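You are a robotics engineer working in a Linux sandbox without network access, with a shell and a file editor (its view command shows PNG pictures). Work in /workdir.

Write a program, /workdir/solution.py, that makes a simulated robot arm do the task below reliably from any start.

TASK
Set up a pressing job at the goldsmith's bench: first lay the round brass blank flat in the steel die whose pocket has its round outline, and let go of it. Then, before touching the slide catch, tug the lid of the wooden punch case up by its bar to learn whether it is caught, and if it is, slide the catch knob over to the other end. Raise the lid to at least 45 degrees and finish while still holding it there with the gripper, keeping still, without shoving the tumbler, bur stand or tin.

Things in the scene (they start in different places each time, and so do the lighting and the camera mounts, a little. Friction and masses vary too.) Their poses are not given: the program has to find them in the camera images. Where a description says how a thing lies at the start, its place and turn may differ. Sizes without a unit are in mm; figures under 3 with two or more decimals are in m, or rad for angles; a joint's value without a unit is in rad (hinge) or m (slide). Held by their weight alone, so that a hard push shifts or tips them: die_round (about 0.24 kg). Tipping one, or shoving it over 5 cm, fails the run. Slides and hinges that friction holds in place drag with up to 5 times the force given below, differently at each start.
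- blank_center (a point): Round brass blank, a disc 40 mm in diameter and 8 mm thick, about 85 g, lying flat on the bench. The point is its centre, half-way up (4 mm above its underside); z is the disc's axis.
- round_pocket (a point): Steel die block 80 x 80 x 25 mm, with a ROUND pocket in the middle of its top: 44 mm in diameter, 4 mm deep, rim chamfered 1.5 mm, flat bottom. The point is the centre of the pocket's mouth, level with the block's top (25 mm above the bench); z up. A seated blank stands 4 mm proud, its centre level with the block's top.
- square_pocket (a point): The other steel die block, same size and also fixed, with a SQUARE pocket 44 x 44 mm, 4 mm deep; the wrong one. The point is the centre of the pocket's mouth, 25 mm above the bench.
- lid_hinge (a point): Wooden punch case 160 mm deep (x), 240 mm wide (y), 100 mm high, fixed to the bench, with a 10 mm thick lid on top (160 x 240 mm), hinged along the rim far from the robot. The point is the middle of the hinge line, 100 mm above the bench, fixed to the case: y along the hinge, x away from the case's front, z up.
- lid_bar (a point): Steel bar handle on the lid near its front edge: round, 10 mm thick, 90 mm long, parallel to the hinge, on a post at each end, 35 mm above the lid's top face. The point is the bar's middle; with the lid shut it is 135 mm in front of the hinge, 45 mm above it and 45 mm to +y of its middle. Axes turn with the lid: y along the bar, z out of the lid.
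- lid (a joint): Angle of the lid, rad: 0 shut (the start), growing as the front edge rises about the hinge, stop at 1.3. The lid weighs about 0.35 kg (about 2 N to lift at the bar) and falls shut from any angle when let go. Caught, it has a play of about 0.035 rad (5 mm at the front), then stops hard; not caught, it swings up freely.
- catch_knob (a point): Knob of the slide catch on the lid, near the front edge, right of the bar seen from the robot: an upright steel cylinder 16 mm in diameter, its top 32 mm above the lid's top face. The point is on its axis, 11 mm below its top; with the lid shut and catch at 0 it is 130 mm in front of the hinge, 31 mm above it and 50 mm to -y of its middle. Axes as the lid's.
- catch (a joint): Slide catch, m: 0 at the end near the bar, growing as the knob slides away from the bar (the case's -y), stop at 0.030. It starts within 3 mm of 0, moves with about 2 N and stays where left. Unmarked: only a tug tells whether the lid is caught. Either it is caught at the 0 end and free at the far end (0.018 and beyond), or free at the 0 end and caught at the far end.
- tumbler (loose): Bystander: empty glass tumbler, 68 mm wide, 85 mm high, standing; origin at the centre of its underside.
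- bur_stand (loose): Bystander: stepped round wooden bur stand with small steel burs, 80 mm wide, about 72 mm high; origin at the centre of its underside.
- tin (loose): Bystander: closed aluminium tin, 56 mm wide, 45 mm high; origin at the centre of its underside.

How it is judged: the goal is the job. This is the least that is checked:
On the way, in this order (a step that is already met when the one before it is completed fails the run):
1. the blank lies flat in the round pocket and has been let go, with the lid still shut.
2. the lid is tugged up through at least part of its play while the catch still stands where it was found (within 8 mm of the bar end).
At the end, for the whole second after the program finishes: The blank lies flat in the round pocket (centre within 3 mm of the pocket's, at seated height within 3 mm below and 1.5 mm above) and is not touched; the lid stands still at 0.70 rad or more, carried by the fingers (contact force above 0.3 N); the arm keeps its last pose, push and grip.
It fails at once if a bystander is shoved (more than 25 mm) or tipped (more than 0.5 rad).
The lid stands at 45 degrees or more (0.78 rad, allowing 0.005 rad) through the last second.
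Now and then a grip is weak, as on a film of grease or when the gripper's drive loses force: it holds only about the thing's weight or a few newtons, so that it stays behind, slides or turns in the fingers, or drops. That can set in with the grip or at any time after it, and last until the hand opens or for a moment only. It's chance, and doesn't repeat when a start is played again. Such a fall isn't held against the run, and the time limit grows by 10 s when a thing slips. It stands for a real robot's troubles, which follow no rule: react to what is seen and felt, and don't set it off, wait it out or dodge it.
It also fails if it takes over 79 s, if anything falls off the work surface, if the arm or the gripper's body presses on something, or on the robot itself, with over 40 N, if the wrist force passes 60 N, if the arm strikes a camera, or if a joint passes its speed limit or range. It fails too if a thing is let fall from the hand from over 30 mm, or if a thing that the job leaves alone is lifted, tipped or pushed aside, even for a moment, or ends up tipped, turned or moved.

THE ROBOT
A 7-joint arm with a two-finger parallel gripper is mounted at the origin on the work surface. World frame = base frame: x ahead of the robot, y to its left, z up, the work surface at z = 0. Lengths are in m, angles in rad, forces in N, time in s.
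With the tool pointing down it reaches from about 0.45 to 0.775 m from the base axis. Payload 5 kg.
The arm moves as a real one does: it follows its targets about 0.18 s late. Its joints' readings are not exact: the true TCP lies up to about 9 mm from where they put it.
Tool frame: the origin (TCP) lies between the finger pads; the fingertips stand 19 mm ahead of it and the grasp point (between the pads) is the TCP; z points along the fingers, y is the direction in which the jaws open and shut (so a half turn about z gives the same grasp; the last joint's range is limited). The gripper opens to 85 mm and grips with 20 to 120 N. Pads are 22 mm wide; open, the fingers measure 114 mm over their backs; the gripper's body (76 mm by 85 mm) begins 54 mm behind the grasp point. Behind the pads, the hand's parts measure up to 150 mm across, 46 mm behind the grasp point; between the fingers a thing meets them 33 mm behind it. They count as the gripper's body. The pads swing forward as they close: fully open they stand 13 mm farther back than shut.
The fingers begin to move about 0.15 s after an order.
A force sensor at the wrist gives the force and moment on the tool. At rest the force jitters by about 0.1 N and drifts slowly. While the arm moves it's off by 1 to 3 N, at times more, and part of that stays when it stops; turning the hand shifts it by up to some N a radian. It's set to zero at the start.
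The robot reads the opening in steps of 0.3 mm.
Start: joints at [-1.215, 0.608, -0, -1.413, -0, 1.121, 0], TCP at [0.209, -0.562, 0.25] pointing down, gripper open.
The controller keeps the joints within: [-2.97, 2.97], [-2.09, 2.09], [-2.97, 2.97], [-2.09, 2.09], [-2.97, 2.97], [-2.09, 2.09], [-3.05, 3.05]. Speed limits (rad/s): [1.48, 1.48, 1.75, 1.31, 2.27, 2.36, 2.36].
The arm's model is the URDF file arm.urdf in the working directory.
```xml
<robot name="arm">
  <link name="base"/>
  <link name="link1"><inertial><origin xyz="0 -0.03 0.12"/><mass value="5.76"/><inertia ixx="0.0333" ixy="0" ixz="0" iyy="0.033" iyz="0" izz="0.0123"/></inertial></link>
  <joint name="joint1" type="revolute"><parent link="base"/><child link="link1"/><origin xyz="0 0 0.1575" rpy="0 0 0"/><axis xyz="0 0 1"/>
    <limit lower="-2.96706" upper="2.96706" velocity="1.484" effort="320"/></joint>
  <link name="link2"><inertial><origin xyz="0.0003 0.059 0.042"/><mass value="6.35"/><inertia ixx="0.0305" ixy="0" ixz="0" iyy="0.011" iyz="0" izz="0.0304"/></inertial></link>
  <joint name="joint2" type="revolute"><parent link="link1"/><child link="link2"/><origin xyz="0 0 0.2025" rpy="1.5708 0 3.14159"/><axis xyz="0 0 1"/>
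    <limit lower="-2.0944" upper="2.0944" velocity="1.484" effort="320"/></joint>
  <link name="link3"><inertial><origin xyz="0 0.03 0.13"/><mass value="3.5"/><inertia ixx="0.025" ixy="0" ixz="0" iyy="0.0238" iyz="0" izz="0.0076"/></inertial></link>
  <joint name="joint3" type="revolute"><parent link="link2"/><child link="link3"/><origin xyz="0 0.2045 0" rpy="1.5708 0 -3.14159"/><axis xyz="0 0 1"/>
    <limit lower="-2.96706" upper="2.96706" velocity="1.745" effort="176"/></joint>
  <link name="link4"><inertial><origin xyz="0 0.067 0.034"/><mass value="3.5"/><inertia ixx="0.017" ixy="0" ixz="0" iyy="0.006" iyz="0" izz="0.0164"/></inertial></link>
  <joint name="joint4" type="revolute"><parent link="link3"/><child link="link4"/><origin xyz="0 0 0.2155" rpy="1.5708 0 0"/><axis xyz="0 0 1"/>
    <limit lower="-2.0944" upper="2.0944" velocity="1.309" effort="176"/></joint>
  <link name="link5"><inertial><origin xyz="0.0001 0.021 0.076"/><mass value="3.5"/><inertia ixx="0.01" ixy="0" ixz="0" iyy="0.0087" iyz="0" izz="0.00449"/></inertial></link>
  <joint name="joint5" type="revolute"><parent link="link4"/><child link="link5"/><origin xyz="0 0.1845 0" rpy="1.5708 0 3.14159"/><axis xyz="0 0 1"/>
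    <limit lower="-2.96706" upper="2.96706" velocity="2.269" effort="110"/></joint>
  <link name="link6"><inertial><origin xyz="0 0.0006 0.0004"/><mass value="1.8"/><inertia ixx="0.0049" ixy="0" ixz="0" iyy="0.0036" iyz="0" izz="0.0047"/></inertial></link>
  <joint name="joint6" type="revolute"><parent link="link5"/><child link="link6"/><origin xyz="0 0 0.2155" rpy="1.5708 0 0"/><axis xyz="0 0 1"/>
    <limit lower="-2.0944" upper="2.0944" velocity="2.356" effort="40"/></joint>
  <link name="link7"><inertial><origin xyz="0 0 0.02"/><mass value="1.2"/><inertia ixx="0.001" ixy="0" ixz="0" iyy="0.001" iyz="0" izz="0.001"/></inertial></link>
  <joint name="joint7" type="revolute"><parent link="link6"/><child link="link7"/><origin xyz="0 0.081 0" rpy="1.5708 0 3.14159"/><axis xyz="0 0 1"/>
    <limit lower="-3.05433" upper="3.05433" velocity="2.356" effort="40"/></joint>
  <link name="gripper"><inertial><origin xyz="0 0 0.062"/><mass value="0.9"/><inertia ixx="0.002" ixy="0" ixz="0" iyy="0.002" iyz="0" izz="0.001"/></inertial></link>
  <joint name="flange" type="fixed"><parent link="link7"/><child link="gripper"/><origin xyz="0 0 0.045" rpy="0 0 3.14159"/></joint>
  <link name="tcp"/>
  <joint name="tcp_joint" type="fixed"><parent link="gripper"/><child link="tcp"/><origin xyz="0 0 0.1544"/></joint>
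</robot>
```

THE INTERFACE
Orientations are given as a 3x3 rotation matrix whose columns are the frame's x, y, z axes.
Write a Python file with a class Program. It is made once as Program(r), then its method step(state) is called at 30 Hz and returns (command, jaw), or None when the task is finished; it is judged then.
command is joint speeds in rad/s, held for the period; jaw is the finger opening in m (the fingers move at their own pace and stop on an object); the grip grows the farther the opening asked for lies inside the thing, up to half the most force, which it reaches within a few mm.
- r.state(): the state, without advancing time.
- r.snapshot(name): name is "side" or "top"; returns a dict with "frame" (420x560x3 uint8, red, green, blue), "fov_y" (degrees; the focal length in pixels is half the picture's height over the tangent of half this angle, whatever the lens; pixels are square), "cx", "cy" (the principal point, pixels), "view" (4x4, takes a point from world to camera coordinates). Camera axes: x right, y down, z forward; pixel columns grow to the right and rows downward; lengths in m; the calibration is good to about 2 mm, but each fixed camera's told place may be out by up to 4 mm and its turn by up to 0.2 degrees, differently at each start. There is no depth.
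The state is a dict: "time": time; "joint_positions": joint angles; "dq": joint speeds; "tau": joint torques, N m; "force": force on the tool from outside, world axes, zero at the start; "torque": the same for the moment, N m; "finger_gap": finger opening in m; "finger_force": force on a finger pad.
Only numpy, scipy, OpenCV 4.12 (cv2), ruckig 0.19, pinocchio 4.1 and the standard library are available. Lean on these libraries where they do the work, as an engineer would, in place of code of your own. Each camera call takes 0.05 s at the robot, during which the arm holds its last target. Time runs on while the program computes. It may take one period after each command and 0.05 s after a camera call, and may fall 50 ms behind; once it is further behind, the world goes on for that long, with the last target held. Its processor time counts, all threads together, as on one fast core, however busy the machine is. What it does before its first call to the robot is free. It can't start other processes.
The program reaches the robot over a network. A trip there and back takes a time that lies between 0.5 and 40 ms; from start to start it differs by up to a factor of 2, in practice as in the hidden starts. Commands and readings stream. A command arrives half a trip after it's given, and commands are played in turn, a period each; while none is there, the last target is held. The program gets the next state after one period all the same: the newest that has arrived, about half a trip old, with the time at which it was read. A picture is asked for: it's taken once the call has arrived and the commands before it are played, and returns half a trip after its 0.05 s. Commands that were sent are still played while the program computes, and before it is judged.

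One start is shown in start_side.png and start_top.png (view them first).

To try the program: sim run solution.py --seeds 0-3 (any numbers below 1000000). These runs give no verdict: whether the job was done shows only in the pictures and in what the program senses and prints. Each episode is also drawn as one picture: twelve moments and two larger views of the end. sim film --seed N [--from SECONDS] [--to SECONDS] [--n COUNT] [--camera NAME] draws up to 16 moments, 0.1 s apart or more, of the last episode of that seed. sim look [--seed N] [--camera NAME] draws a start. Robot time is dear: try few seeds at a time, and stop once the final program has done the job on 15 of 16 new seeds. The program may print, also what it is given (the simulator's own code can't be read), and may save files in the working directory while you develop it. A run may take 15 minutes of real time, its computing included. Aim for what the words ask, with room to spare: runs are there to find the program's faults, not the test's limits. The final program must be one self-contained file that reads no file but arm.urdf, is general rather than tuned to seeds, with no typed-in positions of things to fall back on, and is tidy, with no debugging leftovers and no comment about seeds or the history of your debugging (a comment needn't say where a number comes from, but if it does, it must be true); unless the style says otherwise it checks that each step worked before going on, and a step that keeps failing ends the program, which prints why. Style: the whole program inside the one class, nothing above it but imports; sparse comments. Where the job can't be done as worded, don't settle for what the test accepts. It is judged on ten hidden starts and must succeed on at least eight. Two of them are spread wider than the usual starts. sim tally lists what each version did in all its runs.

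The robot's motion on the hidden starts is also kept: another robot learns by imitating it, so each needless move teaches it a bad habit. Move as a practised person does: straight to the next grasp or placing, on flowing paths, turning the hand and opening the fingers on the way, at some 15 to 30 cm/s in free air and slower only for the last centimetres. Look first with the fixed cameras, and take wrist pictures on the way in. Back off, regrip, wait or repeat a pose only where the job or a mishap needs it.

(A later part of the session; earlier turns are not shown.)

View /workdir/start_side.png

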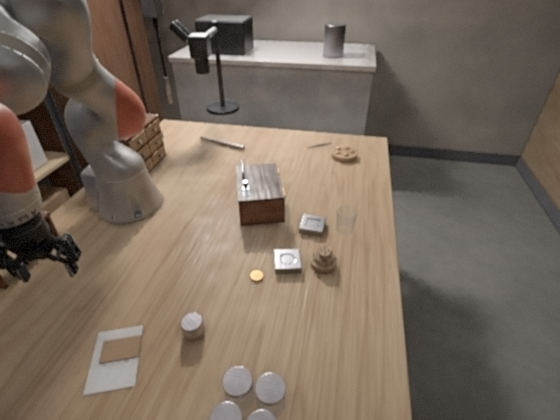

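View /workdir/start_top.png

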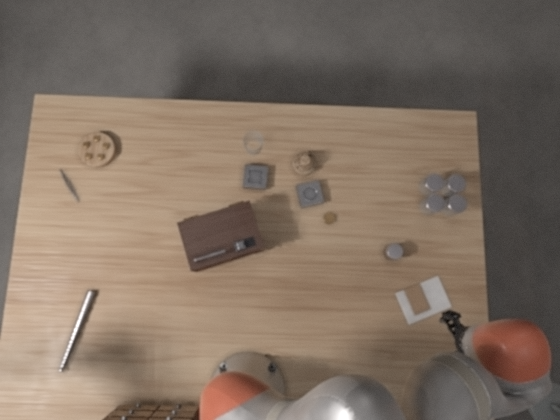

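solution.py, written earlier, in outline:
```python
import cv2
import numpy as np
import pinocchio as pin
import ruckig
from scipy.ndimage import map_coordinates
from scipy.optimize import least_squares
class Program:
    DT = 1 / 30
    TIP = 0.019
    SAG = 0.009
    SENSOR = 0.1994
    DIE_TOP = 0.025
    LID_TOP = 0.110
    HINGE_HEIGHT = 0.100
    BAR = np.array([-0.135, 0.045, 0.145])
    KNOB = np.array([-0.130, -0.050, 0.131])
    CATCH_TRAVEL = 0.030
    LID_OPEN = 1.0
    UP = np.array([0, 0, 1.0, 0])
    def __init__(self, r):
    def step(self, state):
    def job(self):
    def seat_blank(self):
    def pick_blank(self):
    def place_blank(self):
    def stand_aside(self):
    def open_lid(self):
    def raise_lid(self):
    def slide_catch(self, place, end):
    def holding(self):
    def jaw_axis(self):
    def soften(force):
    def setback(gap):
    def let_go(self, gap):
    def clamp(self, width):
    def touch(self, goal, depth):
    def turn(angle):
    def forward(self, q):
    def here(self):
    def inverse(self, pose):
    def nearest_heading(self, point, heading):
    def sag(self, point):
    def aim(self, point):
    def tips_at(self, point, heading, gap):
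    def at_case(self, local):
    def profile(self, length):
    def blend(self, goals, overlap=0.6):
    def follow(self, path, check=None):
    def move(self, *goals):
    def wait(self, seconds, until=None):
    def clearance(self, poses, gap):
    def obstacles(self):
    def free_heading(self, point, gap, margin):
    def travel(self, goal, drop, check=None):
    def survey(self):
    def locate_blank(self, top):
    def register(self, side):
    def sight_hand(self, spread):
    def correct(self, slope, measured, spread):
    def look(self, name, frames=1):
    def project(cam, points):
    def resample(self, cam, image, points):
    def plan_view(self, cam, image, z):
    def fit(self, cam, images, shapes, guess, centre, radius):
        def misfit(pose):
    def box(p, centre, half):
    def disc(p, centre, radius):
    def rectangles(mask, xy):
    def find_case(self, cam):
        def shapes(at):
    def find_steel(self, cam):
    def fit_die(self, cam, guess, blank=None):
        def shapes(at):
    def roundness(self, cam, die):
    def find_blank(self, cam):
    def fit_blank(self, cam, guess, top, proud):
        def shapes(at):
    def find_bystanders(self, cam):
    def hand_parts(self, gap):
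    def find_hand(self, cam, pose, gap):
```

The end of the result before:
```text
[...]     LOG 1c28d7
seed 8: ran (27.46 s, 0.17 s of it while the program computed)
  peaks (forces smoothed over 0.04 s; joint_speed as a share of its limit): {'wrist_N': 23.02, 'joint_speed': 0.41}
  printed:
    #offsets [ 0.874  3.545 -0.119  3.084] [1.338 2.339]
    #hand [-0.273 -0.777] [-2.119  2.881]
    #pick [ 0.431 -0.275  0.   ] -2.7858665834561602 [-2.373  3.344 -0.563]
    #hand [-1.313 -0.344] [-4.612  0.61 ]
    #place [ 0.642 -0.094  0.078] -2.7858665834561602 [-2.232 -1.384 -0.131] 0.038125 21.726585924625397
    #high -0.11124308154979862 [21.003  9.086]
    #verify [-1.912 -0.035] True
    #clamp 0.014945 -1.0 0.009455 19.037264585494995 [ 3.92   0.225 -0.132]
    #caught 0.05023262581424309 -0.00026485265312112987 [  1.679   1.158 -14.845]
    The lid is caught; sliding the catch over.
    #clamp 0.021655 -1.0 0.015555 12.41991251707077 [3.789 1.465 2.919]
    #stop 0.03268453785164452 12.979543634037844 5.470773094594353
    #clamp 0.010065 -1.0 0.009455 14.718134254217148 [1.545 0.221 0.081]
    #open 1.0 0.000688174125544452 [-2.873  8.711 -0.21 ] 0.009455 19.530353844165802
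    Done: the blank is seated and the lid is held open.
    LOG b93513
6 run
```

```bash
cd /workdir; cat > tver.py <<'E'
import pickle,sys,numpy as np,cv2,io,contextlib
from solution import Program
np.set_printoptions(precision=2,suppress=True,linewidth=200)
class R:
    def __init__(s,seed): s.log,s.shots,_=pickle.load(open(f'logs/{seed}.pkl','rb'));s.i=-1
    def state(s): return s.log[0]
    def snapshot(s,n): s.i+=1;assert s.shots[s.i][2]==n;return s.shots[s.i][3]
def start(seed):
    r=R(seed);p=Program(r)
    with contextlib.redirect_stdout(io.StringIO()): p.survey()
    return p,r
if __name__=='__main__':
  ims=[]
  for seed in sys.argv[1:]:
    p,r=start(seed);d0=p.die.copy()
    for i,s in enumerate(r.shots):
        if i>2 and s[2]=='top':
            r.i=i-1;top=p.look('top');p.locate_blank(top);print(seed,1e3*(p.blank[:2]-p.die[:2]),1e3*(p.die[:2]-d0[:2]))
            x,y=np.mgrid[55:-55:-.5,55:-55:-.5]*.001;P=np.dstack([x+p.die[0],y+p.die[1],0*x+.027])
            uv=p.project(top,P).astype(np.float32);f=lambda im:cv2.remap(im,uv,None,cv2.INTER_CUBIC)
            g=lambda a:cv2.cvtColor(cv2.normalize(a,None,0,255,cv2.NORM_MINMAX).astype(np.uint8),cv2.COLOR_GRAY2BGR)
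            rgb=s[3]['frame'].astype(np.float32)
            col=np.vstack([f(s[3]['frame'])[...,::-1],g(f(top['yellow']-.8*top['red'])),g(f(top['yellow']+top['red'])),g(f(rgb[...,0]-rgb[...,2]))])
            for k in range(4): cv2.circle(col,(110,110+220*k),44,(0,0,255));
            ims.append(col[::-1][::-1])
  cv2.imwrite('pics/v.png',np.hstack(ims[:9]))
E
python tver.py 0 2 3 4 6 8
```

View /workdir/pics/v.png

```text
0 [-2.588  1.948] [ 0.628 -0.053]
2 [-2.626  0.486] [-3.722 -0.387]
2 [0.058 0.498] [-4.356 -0.959]
3 [0.697 3.236] [-0.94  -0.687]
3 [-1.236 -0.267] [0.488 0.3  ]
4 [0.781 2.356] [-0.661  0.478]
6 [-0.78   2.962] [-0.661 -0.161]
6 [-2.517 -0.701] [-1.026  0.79 ]
8 [-1.912 -0.035] [-0.289  0.291]
```

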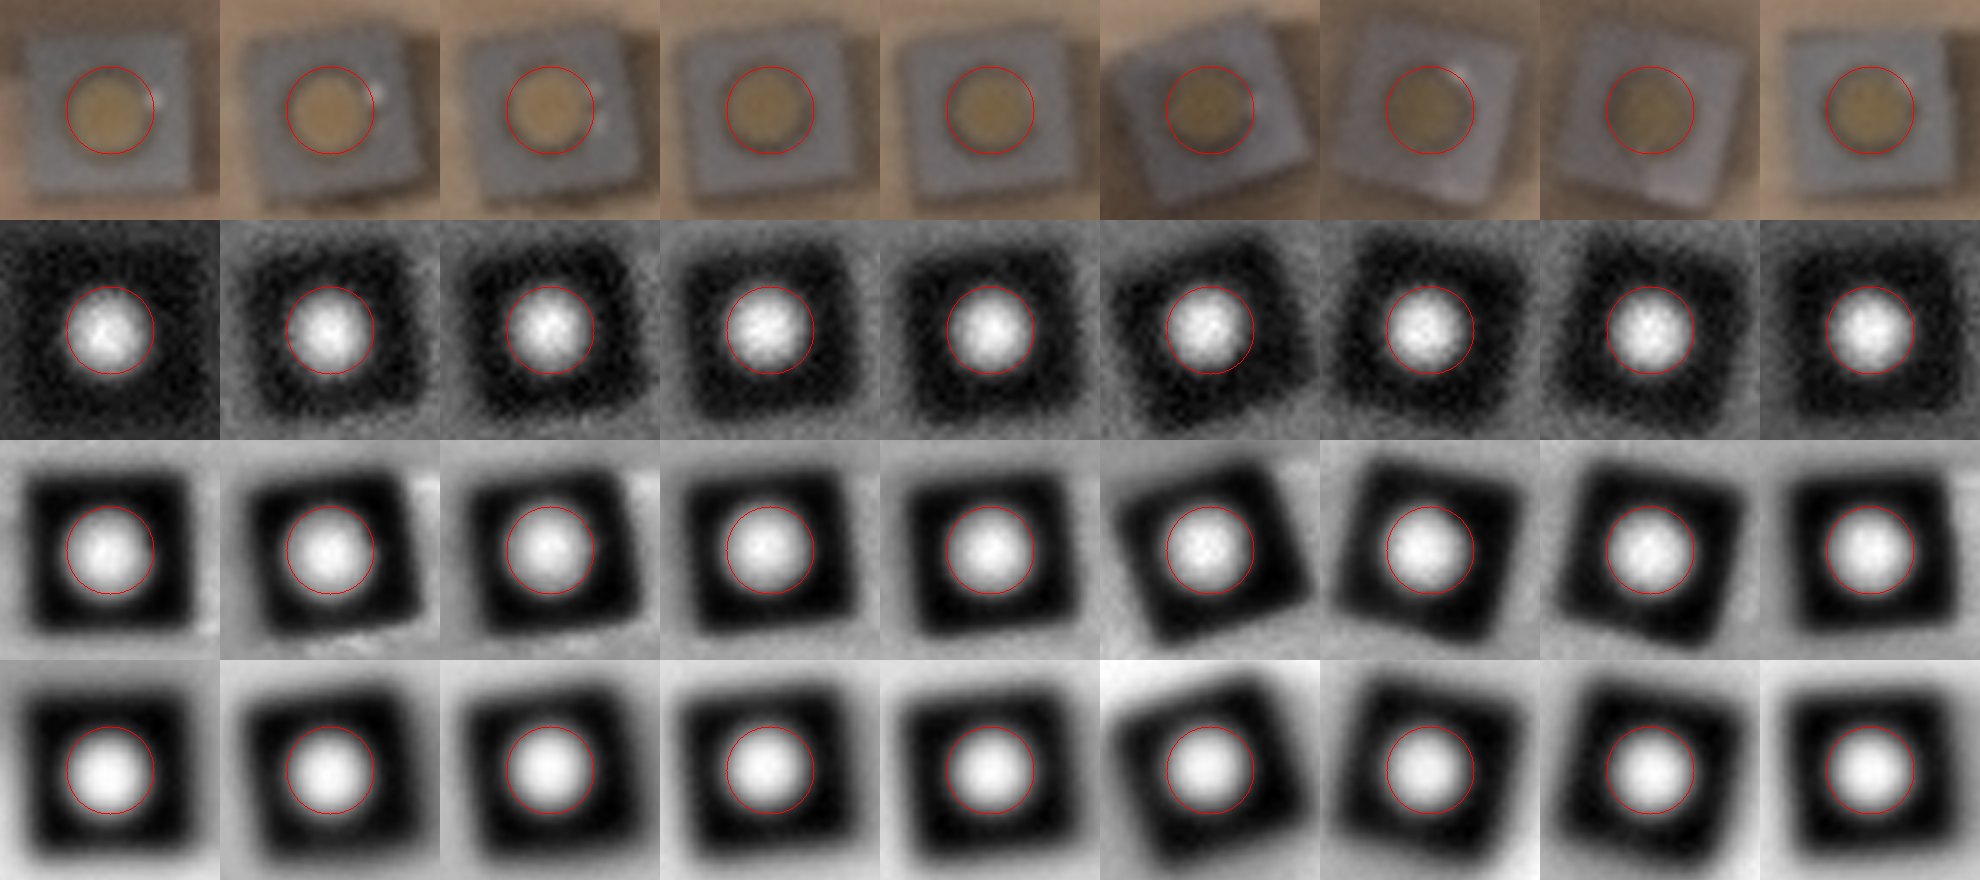

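```bash
cd /workdir; cat > var.py <<'E'
import pickle,numpy as np,cv2
from solution import Program
from tver import start
np.set_printoptions(precision=2,suppress=True,linewidth=200)
class R:
    def __init__(s,k): s.d=pickle.load(open(f'data/{k}.pkl','rb'));s.i=0
    def snapshot(s,n): s.i+=1;s.last=s.d[n][s.i%3];return s.last
    def state(s): return s.d['st']
import io,contextlib
S=[]
for k in range(24):
    p=Program(R(k))
    with contextlib.redirect_stdout(io.StringIO()): p.survey()
    S.append((p,[(p.look(n),p.r.last['frame']) for n in('top','side')]))
V=[]
for seed in range(9):
    p,r=start(seed)
    for i,s in enumerate(r.shots):
        if i>2 and s[2]=='top':
            r.i=i-1;top=p.look('top');p.locate_blank(top);V.append((p,top,s[3]['frame'],p.die.copy(),p.blank.copy()))
def chan(fr,sig):
    f=fr.astype(np.float32);Y=f@np.float32([.299,.587,.114]);Yb=(cv2.GaussianBlur(Y,None,sig) if sig else Y)+4
    return (f[...,0]-f[...,1])/Yb,(f[...,1]-f[...,2])/Yb,np.log(Y+4)
for sig,w,lw,single in [(0,.0033,0,0),(0,.0033,0,1),(0,.0055,0,1),(1,.0055,0,1),(1.5,.0055,0,1),(1.5,.007,0,1),(1.5,.0055,.3,1),(1.5,.0055,.6,1)]:
    def box(P,h,w): e=.5+.5*np.tanh((h-np.abs(P))/w);return e[:,0]*e[:,1]
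    disc=lambda P,c,w:.5+.5*np.tanh((.02-np.hypot(*(P-c).T))/w)
    def die(p,cam,ch,g,b=None):
        def sh(at):
            m=[box(at(.025),.04,w)]
            if b is not None: m.append(disc(at(.029),(b-g[:2])@p.turn(g[2])[:2,:2],w))
            return m
        return p.fit(cam,[ch[0]+ch[1]]+([lw*ch[2]] if lw else []),sh,g,np.r_[g[:2],.025],.066)
    def blank(p,cam,ch,g,top,proud,k=.8):
        sh=(lambda at:[disc(at(top-.001),0,w)]) if single else (lambda at:[disc(at(top),0,w),np.maximum(disc(at(top),0,w),disc(at(top-proud),0,w))])
        return p.fit(cam,[ch[1]-k*ch[0]],sh,g,np.r_[g,top],.033)
    D=[]
    for p,cams in S:
        o=[]
        for cam,fr in cams:
            ch=chan(fr,sig);o.append(np.array([die(p,cam,ch,p.die)[:2],die(p,cam,ch,p.other_die)[:2],blank(p,cam,ch,p.blank[:2],.008,.008)]))
        D.append(1e3*(o[1]-o[0]))
    D=np.array(D);dd=D[:,0]-D[:,1];db=D[:,2]-D[:,:2].mean(1)
    off=[]
    for p,top,fr,d,b in V:
        ch=chan(fr,sig);off.append(1e3*(blank(p,top,ch,b[:2],.029,.004,0)-die(p,top,ch,d,b[:2])[:2]))
    print(sig,w,lw,single,'dd',dd.std(0),'db',db.mean(0),db.std(0),'seated',np.linalg.norm(off,axis=1),np.mean(off,0))
E
OMP_NUM_THREADS=1 python var.py
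```

```text
0 0.0033 0 0 dd [1.196 1.591] db [-1.842  2.098] [1.452 1.03 ] seated [2.376 1.099 1.865 1.447 2.646 0.694 2.981 2.81  2.76  1.335 1.265 1.689] [-0.241  1.194]
0 0.0033 0 1 dd [1.196 1.591] db [-0.699 -0.649] [1.653 1.649] seated [2.614 1.121 2.157 1.089 2.676 0.697 2.98  2.639 2.779 1.109 1.297 1.561] [-0.334  1.215]
0 0.0055 0 1 dd [1.216 1.573] db [-0.826 -0.312] [1.551 1.422] seated [2.625 1.097 2.197 1.083 2.618 0.784 2.988 2.514 2.863 1.186 1.244 1.521] [-0.354  1.153]
1 0.0055 0 1 dd [1.282 1.589] db [-1.334  0.539] [1.503 1.13 ] seated [2.64  1.143 2.116 1.235 2.655 0.726 3.056 2.62  2.929 1.163 1.253 1.403] [-0.265  1.196]
1.5 0.0055 0 1 dd [1.327 1.615] db [-1.606  0.958] [1.498 1.095] seated [2.647 1.189 2.059 1.341 2.688 0.689 3.107 2.694 2.984 1.145 1.273 1.322] [-0.204  1.23 ]
1.5 0.007 0 1 dd [1.355 1.64 ] db [-1.591  0.943] [1.504 1.078] seated [2.658 1.179 2.053 1.355 2.667 0.735 3.112 2.632 3.019 1.151 1.263 1.322] [-0.221  1.212]
1.5 0.0055 0.3 1 dd [1.429 2.115] db [-1.358  0.179] [1.701 1.453] seated [2.591 1.184 2.084 1.525 2.769 0.589 3.084 2.75  2.974 1.164 1.282 1.258] [-0.166  1.275]
1.5 0.0055 0.6 1 dd [1.898 2.582] db [-1.025 -0.524] [2.023 2.083] seated [2.423 1.188 2.358 2.181 3.043 0.33  3.017 2.963 2.948 1.231 1.32  1.082] [-0.043  1.431]
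```

```bash
cd /workdir; cat > var2.py <<'E'
exec(open('var.py').read().split('def chan')[0])
from scipy.optimize import least_squares
def fit(p,cam,fr,mix,shapes,guess,centre,radius,sig):
    u,v=p.project(cam,centre).astype(int);n=int(1.3*radius*cam['f']/np.linalg.norm(centre-cam['eye']))+3
    rows,cols=np.mgrid[v-n:v+n,u-n:u+n].reshape(2,-1);f=fr[rows,cols].astype(float);Y=f@[.299,.587,.114]
    rays=np.c_[(np.c_[cols,rows]-cam['c'])/cam['f'],np.ones(len(rows))]@cam['R'];slope=rays[:,:2]/rays[:,2:]
    near=np.linalg.norm(cam['eye'][:2]+slope*(centre[2]-cam['eye'][2])-centre[:2],axis=1)<radius
    bl=lambda a:cv2.GaussianBlur(a.reshape(2*n,2*n),None,sig).ravel()[near]
    Yb=bl(Y);data=(f@mix)[near]/Yb
    def mis(pose):
        ax=p.turn(pose[2] if len(pose)>2 else 0)[:2,:2];o,run=(cam['eye'][:2]-pose[:2])@ax,slope@ax
        A=np.stack([np.ones(len(data))]+[bl(m*Y)/Yb for m in shapes(lambda z:o+run*(z-cam['eye'][2]))],1)
        return data-A@np.linalg.lstsq(A,data,rcond=None)[0]
    b=least_squares(mis,guess,x_scale=[.001,.001,.01][:len(guess)],method='lm');C.append(b.cost/len(data));return b.x
for sig,w,single in [(.7,.0033,1),(1,.0025,1),(1.3,.0025,1),(1.6,.002,1),(2,.002,1),(1.3,.0025,0)]:
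    C=[]
    def box(P,h,w): e=.5+.5*np.tanh((h-np.abs(P))/w);return e[:,0]*e[:,1]
    disc=lambda P,c,w:.5+.5*np.tanh((.02-np.hypot(*(P-c).T))/w)
    def die(p,cam,fr,g,b=None):
        def sh(at):
            m=[box(at(.025),.04,w)]
            if not single: m.append(np.max([m[0],box(at(.012),.04,w),box(at(0),.04,w)],0))
            if b is not None: m.append(disc(at(.029),(b-g[:2])@p.turn(g[2])[:2,:2],w))
            return m
        return fit(p,cam,fr,[1,0,-1],sh,g,np.r_[g[:2],.025],.066,sig)
    def blank(p,cam,fr,g,top,k=.8):
        return fit(p,cam,fr,[-k,1+k,-1],lambda at:[disc(at(top-.001),0,w)],g,np.r_[g,top],.033,sig)
    D=[];T=[]
    for p,cams in S:
        o=[np.array([die(p,cam,fr,p.die)[:2],die(p,cam,fr,p.other_die)[:2],blank(p,cam,fr,p.blank[:2],.008)]) for cam,fr in cams]
        D.append(1e3*(o[1]-o[0]));T.append(1e3*np.r_[o[0][0]-p.die[:2],o[0][2]-p.blank[:2]])
    D=np.array(D);dd=D[:,0]-D[:,1];db=D[:,2]-D[:,:2].mean(1)
    off=[1e3*(blank(p,top,fr,b[:2],.029,0)-die(p,top,fr,d,b[:2])[:2]) for p,top,fr,d,b in V]
    print(sig,w,single,'%.2f'%(np.mean(C[:144:6])*1e4),'dd',dd.std(0),'db',db.mean(0),db.std(0),'seated',np.linalg.norm(off,axis=1),np.mean(off,0),np.mean(T,0))
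E
OMP_NUM_THREADS=1 python var2.py
```

```text
0.7 0.0033 1 3.96 dd [1.155 1.456] db [-0.964  0.126] [1.448 1.233] seated [2.548 1.089 2.187 1.021 2.563 0.832 2.934 2.443 2.843 1.166 1.228 1.556] [-0.376  1.116] [0.152 0.152 0.109 0.766]
1 0.0025 1 3.33 dd [1.146 1.423] db [-1.073  0.45 ] [1.372 1.093] seated [2.519 1.098 2.186 1.    2.509 0.9   2.896 2.349 2.857 1.185 1.196 1.546] [-0.389  1.065] [0.213 0.224 0.158 0.837]
1.3 0.0025 1 2.30 dd [1.182 1.437] db [-1.141  0.624] [1.356 0.998] seated [2.5   1.125 2.168 1.025 2.448 0.981 2.862 2.226 2.9   1.231 1.17  1.526] [-0.401  1.013] [0.281 0.315 0.208 0.905]
1.6 0.002 1 1.67 dd [1.227 1.482] db [-1.175  0.735] [1.352 0.954] seated [2.477 1.174 2.145 1.04  2.393 1.064 2.821 2.117 2.93  1.246 1.153 1.531] [-0.42   0.966] [0.345 0.39  0.249 0.961]
2 0.002 1 1.21 dd [1.327 1.58 ] db [-1.24   0.862] [1.391 0.943] seated [2.457 1.25  2.072 1.123 2.325 1.161 2.777 1.986 2.987 1.282 1.146 1.536] [-0.433  0.921] [0.402 0.467 0.291 1.013]
1.3 0.0025 0 2.19 dd [1.937 6.536] db [-0.373 -0.793] [1.931 3.382] seated [2.805 1.499 2.11  0.937 2.535 1.167 2.926 2.096 2.914 2.329 1.165 1.728] [-0.686  1.043] [0.75  0.196 0.208 0.905]
```

```bash
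cd /workdir; cat > th3.py <<'E'
from tver import *
ims=[]
for seed in sys.argv[1:]:
    p,r=start(seed);d0=p.die.copy();ds=p.fit_die(p.empty,p.die)
    idx=[i for i,s in enumerate(r.shots) if i>2]
    ip=[i for i in idx if 'place' in r.shots[i][0]][0];iv=[i for i in idx if r.shots[i][2]=='top'][0];ik=3
    n=r.shots[ip][1];r.i=ip-1;side=p.look('side');hover=r.log[n]['at']
    rel=[l for l in r.log[n:] if l['jaw']>.045][0]['at']
    r.i=iv-1;top=p.look('top');p.locate_blank(top)
    truth=p.blank[:2]-d0[:2]-(rel-hover)[:2]
    los=d0[:2]-side['eye'][:2];los/=np.linalg.norm(los);M=np.array([[los[1],-los[0]],los])*1e3
    ztop=hover[2]-p.sag(hover)[2]-.0005-.0175+.0044
    out=[]
    for k in (0,.8):
        def sh(at): return [p.disc(at(ztop),0,.02),np.maximum(p.disc(at(ztop),0,.02),p.disc(at(ztop-.008),0,.02))]
        b=p.fit(side,[side['yellow']-k*side['red']],sh,ds[:2],np.r_[ds[:2],ztop],.029);out.append(M@(b-ds[:2]))
    b=p.fit(side,[side['yellow']],lambda at:[p.disc(at(ztop-.002),0,.02)],ds[:2],np.r_[ds[:2],ztop],.029);out.append(M@(b-ds[:2]))
    side['eye']=side['eye']+p.side_offset;pose=hover.copy();pose[:3]-=p.sag(pose)
    sl=(p.project(side,pose[:3]+.001*np.eye(3))-p.project(side,pose[:3])).T/.001
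    h=pose[:2]+np.linalg.solve(sl[:,:2],p.find_hand(side,pose,.0385)+sl[:,2]*.0005)-d0[:2]
    print(seed,'truth',M@truth,'hand',M@h,'blank',*out,'die moved',1e3*(p.die-d0)[:2])
    u,v=p.project(side,pose[:3]).astype(int);ims.append(cv2.resize(r.shots[ip][3]['frame'][v-35:v+25,u-30:u+30,::-1],None,fx=6,fy=6,interpolation=cv2.INTER_CUBIC))
ims+=[ims[0]*0]*(-len(ims)%5);cv2.imwrite('pics/s.png',np.vstack([np.hstack(ims[i:i+5]) for i in range(0,len(ims),5)]))
E
python th3.py 0 1 2 3 4 5 6 7 8
```

View /workdir/pics/s.png

```text
0 truth [1.041 2.825] hand [ 0.513 -0.291] blank [ 0.352 -4.878] [1.122 1.02 ] [ 0.351 -2.139] die moved [ 0.628 -0.053]
1 truth [5.05  1.162] hand [ 3.992 -2.02 ] blank [4.142 2.564] [4.211 2.391] [4.15  3.239] die moved [0.603 0.38 ]
2 truth [-0.236  2.488] hand [-2.519  0.448] blank [-7.493  0.041] [-2.694  1.844] [-5.929 -0.585] die moved [-3.722 -0.387]
3 truth [-1.316  1.423] hand [-1.83  -1.869] blank [ 1.052 -5.425] [ 0.325 -3.83 ] [ 2.023 -0.937] die moved [-0.94  -0.687]
4 truth [-1.401  0.72 ] hand [-4.187 -7.077] blank [-2.677 -7.826] [-3.993  9.767] [-0.232 16.984] die moved [-0.661  0.478]
5 truth [2.185 1.625] hand [-0.335 -0.554] blank [-1.3    3.302] [-1.361  3.847] [-1.411  1.777] die moved [0.417 1.262]
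6 truth [-3.39   0.116] hand [-0.39  -4.187] blank [-2.158  8.006] [-2.018  6.976] [-2.412  7.614] die moved [-0.661 -0.161]
7 truth [-4.282 -0.931] hand [-3.731 -4.385] blank [1.275 3.74 ] [10.754  5.793] [-0.584  4.006] die moved [-0.268  0.353]
8 truth [-4.842 -0.254] hand [-2.743 -2.088] blank [-3.98  -4.018] [-3.178 -0.839] [-3.687 -3.379] die moved [-0.289  0.291]
```

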